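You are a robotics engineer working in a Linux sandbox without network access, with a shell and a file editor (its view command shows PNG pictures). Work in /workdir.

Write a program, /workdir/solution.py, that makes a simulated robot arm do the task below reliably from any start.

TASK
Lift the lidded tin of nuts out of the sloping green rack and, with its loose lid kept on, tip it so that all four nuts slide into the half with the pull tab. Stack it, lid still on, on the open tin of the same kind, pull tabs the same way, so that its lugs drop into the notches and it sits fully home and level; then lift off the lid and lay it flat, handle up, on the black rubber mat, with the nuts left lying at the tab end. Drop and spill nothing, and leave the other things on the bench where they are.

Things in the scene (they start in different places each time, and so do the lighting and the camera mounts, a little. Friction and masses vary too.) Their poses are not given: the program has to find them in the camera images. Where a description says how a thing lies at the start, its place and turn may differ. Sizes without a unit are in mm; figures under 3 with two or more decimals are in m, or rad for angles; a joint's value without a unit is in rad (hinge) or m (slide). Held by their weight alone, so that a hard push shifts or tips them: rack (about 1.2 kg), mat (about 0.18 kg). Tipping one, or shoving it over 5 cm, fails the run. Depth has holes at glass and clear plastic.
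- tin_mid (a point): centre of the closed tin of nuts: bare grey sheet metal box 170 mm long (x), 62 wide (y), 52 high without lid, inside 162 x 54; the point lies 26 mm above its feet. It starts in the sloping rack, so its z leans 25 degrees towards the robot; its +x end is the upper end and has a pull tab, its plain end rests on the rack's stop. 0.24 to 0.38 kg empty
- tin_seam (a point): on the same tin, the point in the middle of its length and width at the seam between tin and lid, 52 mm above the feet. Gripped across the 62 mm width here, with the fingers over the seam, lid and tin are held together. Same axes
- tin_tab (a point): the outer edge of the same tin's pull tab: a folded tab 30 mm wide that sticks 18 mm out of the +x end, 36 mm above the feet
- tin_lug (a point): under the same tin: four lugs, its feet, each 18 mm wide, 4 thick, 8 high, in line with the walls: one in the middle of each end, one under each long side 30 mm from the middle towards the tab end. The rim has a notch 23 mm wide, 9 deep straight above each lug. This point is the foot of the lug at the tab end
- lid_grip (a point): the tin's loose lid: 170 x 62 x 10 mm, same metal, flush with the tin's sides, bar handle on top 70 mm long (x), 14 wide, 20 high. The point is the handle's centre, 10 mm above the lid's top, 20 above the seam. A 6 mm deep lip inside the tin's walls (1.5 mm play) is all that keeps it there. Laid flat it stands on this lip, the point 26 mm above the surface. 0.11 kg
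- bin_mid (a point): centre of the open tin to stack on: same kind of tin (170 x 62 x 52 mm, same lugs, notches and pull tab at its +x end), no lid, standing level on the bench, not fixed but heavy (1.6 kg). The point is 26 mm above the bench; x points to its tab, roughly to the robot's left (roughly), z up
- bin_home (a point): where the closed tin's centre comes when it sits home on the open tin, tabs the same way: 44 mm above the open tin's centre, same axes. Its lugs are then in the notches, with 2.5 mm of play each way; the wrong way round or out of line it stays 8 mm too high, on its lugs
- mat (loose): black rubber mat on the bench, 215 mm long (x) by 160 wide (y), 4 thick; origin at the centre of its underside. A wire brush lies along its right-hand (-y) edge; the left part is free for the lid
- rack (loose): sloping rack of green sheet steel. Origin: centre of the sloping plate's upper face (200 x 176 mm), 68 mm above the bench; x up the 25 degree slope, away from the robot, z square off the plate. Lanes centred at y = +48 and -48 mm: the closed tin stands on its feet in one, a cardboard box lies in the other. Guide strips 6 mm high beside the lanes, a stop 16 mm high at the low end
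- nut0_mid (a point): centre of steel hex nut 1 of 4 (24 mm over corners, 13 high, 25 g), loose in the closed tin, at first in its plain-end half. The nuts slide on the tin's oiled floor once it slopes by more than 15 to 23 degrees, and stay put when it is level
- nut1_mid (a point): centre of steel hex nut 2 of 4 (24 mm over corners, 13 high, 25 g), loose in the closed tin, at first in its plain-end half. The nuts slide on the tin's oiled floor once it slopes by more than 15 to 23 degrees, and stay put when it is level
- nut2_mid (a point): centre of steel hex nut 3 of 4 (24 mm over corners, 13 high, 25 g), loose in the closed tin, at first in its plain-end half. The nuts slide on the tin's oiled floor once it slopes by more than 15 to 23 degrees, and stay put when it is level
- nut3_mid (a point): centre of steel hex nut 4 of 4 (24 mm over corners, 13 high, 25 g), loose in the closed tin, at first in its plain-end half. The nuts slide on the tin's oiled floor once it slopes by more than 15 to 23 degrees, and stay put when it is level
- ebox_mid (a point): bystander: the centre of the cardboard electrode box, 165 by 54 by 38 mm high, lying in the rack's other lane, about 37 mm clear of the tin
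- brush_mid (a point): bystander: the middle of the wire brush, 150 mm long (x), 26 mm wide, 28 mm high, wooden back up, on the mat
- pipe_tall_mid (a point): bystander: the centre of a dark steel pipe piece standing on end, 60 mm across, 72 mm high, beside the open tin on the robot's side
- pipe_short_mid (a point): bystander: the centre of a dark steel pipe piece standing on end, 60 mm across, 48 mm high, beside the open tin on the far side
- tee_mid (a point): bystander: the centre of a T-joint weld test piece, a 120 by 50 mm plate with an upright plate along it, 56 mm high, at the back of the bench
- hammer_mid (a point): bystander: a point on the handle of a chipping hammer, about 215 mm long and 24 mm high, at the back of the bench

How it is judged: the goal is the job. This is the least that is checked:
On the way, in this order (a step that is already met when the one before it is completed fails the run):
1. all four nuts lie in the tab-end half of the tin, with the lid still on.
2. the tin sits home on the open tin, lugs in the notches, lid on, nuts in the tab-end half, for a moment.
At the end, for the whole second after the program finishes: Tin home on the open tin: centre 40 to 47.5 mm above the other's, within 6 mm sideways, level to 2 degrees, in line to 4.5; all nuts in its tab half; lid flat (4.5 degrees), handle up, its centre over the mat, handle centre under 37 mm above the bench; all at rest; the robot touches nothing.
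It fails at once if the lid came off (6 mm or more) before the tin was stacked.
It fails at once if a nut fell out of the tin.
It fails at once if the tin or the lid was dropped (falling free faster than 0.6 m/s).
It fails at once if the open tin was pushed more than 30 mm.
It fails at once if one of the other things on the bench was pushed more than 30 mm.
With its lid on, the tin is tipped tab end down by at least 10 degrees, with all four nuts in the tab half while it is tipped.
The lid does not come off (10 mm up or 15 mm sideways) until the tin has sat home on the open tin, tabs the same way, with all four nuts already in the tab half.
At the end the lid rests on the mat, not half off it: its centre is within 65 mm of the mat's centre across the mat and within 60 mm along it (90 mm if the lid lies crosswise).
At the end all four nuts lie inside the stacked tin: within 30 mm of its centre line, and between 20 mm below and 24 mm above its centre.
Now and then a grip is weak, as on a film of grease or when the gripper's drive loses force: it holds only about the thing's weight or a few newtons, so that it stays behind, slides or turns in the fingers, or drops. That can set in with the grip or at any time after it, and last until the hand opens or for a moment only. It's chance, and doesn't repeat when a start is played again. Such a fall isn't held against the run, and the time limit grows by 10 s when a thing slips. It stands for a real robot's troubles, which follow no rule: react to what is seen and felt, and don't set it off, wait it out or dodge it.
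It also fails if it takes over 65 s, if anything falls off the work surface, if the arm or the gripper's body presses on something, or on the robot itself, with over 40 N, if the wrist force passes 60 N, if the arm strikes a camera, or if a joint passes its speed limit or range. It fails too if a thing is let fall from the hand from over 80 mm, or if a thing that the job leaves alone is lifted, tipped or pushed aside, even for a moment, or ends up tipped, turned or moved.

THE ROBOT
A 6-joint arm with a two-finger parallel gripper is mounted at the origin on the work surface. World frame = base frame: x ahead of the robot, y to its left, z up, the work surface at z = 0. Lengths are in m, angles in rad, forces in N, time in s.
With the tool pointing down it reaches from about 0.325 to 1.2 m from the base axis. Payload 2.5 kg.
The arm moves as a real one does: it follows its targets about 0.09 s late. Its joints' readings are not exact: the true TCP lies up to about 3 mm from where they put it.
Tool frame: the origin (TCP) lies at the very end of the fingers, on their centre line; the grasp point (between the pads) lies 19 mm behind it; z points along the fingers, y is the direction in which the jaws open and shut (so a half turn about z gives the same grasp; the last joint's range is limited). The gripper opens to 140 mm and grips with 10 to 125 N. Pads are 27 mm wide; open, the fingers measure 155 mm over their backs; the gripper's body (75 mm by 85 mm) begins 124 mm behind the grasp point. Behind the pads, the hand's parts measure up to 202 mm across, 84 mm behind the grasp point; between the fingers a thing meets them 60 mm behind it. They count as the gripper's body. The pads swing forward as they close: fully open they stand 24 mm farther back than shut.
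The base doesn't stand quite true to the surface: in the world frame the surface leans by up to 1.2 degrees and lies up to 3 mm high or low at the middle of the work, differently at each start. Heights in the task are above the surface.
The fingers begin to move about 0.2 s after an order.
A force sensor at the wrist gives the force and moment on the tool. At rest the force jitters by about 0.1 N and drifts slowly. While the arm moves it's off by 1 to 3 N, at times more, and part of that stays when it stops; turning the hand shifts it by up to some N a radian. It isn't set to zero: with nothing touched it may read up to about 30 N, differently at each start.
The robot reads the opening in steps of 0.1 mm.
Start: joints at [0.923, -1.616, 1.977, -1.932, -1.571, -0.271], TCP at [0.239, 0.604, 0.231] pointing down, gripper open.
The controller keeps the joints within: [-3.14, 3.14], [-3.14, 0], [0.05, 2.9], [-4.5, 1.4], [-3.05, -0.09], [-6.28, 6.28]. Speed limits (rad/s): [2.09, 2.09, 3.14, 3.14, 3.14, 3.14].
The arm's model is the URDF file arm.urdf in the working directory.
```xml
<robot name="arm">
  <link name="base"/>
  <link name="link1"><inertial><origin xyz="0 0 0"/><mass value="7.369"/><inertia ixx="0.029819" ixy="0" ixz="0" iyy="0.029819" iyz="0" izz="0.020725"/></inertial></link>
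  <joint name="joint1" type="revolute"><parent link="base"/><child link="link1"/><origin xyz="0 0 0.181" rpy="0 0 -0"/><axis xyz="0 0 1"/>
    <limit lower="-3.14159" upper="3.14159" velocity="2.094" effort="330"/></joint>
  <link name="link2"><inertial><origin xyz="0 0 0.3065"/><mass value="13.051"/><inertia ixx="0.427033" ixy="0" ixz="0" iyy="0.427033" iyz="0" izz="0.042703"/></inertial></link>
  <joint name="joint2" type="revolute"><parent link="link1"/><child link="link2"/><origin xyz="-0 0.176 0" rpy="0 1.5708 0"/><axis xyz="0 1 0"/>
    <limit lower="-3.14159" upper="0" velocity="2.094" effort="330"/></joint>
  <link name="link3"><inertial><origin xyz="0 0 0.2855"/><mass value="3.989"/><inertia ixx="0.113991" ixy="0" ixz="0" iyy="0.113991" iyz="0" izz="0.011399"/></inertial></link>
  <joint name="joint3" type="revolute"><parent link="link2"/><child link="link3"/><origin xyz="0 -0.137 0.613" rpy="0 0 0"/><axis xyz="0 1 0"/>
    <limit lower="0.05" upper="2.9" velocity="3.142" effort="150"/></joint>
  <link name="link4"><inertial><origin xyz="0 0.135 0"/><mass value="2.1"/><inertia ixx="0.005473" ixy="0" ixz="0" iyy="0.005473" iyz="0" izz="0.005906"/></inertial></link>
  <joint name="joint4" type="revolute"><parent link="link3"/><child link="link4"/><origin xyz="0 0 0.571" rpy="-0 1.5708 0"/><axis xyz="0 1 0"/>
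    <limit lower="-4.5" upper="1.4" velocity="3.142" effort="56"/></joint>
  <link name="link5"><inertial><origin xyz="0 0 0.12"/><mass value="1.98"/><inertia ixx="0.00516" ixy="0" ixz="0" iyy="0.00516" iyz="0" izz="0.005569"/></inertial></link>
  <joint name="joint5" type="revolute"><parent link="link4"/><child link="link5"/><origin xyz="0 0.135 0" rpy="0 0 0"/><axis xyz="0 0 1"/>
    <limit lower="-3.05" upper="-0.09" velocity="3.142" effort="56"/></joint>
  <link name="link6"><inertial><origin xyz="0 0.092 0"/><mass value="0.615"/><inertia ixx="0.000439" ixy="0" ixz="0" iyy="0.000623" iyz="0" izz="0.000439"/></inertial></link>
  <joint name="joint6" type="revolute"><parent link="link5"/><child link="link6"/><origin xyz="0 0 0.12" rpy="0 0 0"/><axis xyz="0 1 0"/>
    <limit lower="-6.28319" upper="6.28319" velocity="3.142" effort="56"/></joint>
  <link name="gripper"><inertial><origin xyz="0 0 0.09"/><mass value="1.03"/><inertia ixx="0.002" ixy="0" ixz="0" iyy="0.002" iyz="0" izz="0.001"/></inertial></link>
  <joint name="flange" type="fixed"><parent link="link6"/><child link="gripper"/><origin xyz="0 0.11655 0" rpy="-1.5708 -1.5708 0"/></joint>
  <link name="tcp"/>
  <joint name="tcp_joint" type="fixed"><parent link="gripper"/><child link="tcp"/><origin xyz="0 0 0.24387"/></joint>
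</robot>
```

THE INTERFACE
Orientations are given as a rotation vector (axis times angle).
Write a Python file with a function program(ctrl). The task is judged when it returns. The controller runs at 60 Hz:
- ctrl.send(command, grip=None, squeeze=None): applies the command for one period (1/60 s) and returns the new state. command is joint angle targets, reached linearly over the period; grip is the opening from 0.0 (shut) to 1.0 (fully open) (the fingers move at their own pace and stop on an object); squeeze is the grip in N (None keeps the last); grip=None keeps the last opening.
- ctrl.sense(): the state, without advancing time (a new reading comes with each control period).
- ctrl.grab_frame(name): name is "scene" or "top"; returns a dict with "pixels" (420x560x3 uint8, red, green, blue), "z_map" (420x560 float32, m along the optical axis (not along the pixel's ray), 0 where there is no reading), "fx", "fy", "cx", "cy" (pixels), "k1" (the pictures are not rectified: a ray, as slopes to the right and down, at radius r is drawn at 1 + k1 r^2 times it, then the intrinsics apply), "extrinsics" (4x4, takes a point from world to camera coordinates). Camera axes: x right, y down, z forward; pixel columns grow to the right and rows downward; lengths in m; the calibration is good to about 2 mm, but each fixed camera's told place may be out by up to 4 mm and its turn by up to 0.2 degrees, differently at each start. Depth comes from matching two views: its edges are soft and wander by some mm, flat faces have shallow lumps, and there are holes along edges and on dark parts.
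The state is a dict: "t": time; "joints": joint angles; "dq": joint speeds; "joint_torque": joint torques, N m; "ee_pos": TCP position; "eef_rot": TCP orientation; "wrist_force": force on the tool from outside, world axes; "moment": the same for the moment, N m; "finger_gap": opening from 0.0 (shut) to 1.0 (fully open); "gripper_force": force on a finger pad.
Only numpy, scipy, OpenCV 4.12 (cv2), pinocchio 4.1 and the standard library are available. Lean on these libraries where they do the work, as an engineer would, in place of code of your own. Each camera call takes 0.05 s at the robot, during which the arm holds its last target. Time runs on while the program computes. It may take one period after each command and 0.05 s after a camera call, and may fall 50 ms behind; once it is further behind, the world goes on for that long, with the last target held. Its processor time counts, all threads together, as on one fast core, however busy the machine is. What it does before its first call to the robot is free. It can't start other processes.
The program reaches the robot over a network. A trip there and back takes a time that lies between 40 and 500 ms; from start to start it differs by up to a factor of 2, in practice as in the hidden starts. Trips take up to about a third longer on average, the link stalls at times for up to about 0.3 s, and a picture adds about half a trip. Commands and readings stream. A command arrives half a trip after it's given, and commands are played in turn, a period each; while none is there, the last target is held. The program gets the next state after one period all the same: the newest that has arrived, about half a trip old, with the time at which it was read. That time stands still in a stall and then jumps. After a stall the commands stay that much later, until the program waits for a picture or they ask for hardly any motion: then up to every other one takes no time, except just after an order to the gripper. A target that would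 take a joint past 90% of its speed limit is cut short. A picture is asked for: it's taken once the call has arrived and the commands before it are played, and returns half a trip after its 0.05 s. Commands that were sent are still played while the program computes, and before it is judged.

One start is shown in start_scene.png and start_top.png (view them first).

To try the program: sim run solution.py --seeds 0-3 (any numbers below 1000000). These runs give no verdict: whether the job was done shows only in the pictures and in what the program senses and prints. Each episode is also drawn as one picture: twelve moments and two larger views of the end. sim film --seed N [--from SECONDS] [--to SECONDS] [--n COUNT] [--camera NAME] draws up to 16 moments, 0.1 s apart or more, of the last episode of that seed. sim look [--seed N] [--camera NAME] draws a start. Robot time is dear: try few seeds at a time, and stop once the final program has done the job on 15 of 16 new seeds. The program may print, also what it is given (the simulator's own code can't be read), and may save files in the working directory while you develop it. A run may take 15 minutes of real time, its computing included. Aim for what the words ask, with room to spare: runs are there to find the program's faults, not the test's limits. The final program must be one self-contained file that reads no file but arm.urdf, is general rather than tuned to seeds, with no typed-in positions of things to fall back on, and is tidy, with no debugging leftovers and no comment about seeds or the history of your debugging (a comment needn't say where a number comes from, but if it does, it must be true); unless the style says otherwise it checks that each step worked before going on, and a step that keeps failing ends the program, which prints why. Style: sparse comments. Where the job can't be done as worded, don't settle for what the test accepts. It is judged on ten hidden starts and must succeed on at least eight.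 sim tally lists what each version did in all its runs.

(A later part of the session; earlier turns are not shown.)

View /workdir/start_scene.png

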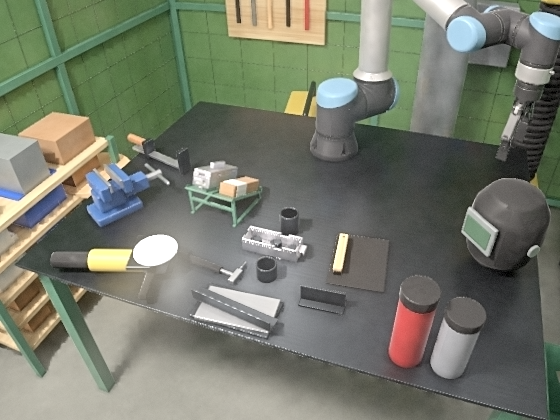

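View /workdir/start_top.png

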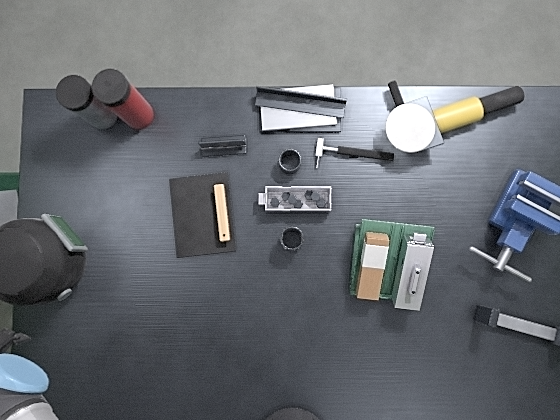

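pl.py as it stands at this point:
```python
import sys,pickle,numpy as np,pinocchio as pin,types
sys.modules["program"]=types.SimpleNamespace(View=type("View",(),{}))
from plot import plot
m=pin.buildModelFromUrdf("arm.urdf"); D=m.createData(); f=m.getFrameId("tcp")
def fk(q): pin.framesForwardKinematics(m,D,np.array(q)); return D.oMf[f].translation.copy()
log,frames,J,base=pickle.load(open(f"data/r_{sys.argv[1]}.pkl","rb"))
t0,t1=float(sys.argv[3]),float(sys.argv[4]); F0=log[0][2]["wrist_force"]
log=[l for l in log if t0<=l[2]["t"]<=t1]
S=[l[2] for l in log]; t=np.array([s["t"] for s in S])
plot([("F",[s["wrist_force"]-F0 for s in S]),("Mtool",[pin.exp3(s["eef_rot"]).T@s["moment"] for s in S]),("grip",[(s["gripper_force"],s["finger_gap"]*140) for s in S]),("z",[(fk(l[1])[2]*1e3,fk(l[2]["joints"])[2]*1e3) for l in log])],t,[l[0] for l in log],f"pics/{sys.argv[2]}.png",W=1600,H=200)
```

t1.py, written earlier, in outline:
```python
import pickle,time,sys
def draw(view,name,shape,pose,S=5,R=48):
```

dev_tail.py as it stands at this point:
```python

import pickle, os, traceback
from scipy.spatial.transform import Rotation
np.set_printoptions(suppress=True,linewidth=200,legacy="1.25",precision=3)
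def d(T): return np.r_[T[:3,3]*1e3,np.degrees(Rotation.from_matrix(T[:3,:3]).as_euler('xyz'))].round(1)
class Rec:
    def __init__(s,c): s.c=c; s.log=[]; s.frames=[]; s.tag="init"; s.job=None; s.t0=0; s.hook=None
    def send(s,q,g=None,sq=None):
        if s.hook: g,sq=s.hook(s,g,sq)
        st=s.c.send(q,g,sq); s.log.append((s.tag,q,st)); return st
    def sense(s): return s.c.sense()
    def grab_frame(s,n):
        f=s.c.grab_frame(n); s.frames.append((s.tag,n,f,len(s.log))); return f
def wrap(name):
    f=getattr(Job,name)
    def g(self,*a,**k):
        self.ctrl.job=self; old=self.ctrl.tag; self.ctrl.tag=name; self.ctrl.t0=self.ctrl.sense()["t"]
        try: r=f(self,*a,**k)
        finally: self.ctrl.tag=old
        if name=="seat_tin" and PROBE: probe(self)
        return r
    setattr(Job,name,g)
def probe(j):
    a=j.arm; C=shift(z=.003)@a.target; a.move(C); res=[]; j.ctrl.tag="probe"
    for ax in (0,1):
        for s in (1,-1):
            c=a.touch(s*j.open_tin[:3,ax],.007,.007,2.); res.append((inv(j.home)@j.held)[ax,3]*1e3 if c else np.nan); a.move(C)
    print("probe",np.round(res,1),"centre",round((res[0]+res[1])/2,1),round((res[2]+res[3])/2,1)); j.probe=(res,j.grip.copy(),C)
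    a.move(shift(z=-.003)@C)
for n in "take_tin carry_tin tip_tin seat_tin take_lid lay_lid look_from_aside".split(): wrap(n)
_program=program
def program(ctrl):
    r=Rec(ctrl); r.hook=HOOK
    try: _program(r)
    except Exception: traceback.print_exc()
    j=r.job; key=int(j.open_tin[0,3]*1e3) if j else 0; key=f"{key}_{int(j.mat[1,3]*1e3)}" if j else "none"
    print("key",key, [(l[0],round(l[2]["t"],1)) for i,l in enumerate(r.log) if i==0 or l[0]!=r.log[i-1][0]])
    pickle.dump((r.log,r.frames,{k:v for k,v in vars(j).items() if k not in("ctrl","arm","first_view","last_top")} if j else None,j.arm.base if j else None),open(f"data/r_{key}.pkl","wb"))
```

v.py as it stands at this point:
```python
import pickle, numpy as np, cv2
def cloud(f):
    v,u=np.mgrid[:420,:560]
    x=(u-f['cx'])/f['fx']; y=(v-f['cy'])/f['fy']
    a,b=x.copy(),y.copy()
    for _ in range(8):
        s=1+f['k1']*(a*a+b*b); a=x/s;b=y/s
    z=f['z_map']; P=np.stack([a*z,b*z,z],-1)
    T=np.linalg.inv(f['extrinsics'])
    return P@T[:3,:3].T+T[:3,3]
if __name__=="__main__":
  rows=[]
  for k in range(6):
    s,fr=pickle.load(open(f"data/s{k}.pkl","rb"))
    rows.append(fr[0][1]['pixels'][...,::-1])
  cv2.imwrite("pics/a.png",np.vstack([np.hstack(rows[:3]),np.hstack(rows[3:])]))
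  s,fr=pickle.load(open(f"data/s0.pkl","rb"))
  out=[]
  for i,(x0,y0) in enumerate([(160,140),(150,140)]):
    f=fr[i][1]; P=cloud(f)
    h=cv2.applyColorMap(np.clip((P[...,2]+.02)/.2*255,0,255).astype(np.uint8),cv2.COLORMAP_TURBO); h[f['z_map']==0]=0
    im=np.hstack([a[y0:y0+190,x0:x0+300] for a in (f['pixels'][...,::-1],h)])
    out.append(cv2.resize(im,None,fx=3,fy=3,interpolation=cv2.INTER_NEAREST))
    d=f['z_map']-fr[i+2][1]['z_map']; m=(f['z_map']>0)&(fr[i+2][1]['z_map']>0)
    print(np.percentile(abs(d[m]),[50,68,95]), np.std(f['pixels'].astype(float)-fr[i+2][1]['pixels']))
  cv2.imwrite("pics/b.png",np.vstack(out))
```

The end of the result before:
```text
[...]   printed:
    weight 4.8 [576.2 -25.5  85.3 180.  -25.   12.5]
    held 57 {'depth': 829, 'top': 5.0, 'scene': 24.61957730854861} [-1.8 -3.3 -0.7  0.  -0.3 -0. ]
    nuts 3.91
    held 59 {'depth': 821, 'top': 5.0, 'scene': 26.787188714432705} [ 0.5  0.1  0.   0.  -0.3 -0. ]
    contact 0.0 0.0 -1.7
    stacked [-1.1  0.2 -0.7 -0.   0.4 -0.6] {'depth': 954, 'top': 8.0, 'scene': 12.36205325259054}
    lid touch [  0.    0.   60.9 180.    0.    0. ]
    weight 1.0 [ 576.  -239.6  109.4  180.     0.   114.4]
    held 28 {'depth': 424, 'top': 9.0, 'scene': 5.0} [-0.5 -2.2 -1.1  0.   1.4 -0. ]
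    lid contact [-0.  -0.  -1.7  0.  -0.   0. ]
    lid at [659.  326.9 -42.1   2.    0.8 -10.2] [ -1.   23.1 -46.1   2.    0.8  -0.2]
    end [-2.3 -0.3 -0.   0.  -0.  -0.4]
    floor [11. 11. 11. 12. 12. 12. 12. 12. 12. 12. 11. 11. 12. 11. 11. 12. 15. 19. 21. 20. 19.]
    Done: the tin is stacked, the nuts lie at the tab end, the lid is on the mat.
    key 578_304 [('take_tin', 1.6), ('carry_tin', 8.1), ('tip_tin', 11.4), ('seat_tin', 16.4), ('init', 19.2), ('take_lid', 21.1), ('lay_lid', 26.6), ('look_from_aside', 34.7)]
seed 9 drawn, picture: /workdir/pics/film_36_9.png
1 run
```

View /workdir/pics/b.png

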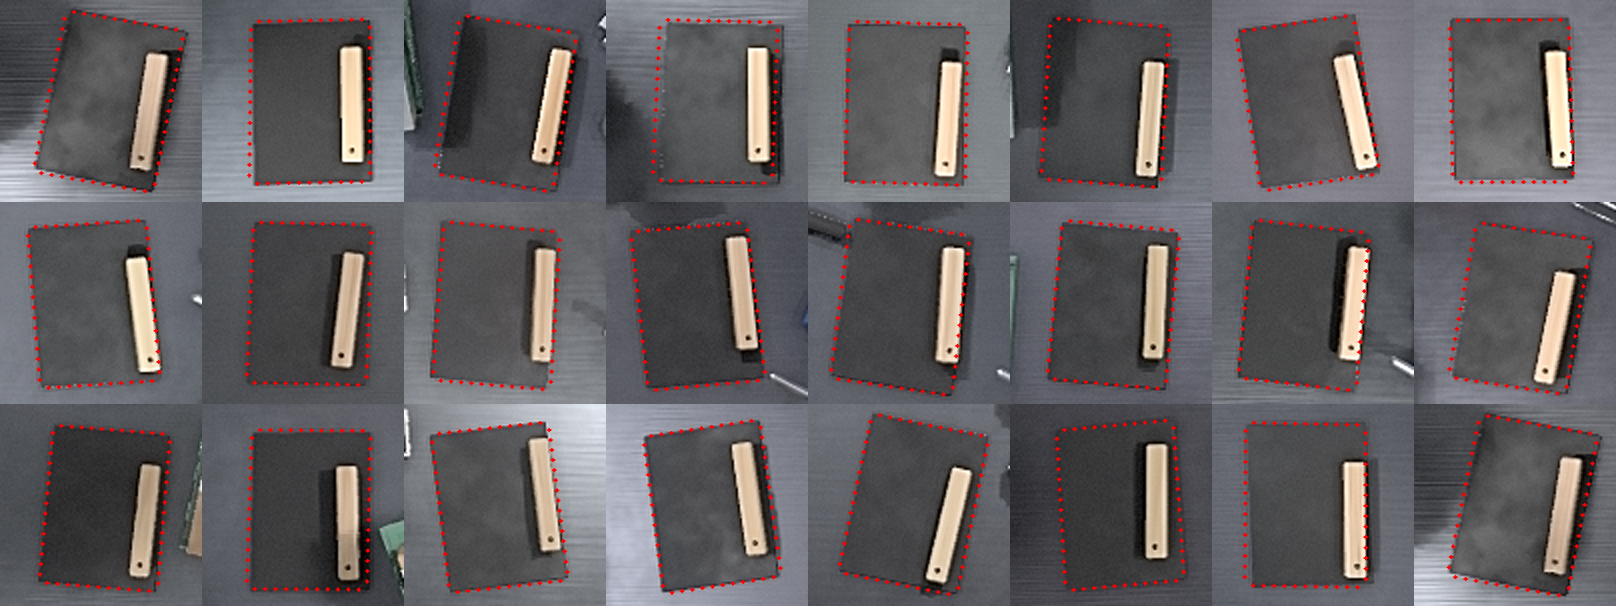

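```bash
cd /workdir; python pl.py 447_-267 a 10 28; python pl.py 614_-347 c 14 22; cat > t6.py <<'E'
import pickle,sys,types,glob
sys.modules["program"]=types.SimpleNamespace(View=type("View",(),{}))
exec(open("dev.py").read())
from t1 import draw
model=pin.buildModelFromUrdf("arm.urdf"); D=model.createData()
def load(key):
    log,frames,J,base=pickle.load(open(f"data/r_{key}.pkl","rb"))
    def fk(q): pin.framesForwardKinematics(model,D,q); return base@D.oMf[model.getFrameId("tcp")].homogeneous
    groups={}
    for f in frames: groups.setdefault(f[3],[]).append(f)
    out=[(g[0][0],{c:View([f[2] for f in g if f[1]==c],*J["cameras"][c]) for c in("top","scene")},fk(log[max(i-1,0)][1])) for i,g in groups.items()]
    return J,out
if __name__=="__main__":
  ims=[]
  J,out=load("447_-267")
  for tag,V,hand in out[1:3]:
    e=hand@inv(TIN_GRIP)
    for use in(["top"],["scene"],["top","scene"]):
        P,s=fit(CLOSED_TIN,e,{c:V[c] for c in use},(0.01, 0.006, 0.01, 0.003, 0.2, 0.003),hand,rough=.025); print(use,d(inv(e)@P),s)
    ims.append(np.vstack([draw(V[c],c,CLOSED_TIN,P,6,42) for c in V]))
  J,out=load("614_-347")
  V=out[3][1]; ims.append(np.vstack([draw(V[c],c,CLOSED_TIN,J["open_tin"]@shift(z=.044),6,42) for c in V]))
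  cv2.imwrite("pics/b.png",np.hstack(ims))
  cv2.imwrite('pics/a.png',np.vstack([cv2.imread(f'pics/{c}.png') for c in 'ac']))
E
python t6.py
```

View /workdir/pics/a.png

View /workdir/pics/b.png

```text
['top'] [ 2.3  3.1 -2.9 -0.  -0.5 -0. ] {'depth': 438, 'top': 12.0}
['scene'] [ 2.4 11.9 -1.5 -0.  -0.6 -0. ] {'depth': 624, 'scene': 23.475282908614474}
['top', 'scene'] [ 3.5  3.1 -1.7  0.  -1.6 -0. ] {'depth': 746, 'top': 12.0, 'scene': 13.414831894388168}
['top'] [ 3.4  3.1 -2.   0.  -1.4  0. ] {'depth': 447, 'top': 12.0}
['scene'] [ 2.8 11.8 -1.4  0.  -0.5 -0. ] {'depth': 644, 'scene': 23.58881549666334}
['top', 'scene'] [ 4.6  3.2 -0.6  0.  -2.6  0. ] {'depth': 751, 'top': 12.0, 'scene': 13.409462011186081}
```

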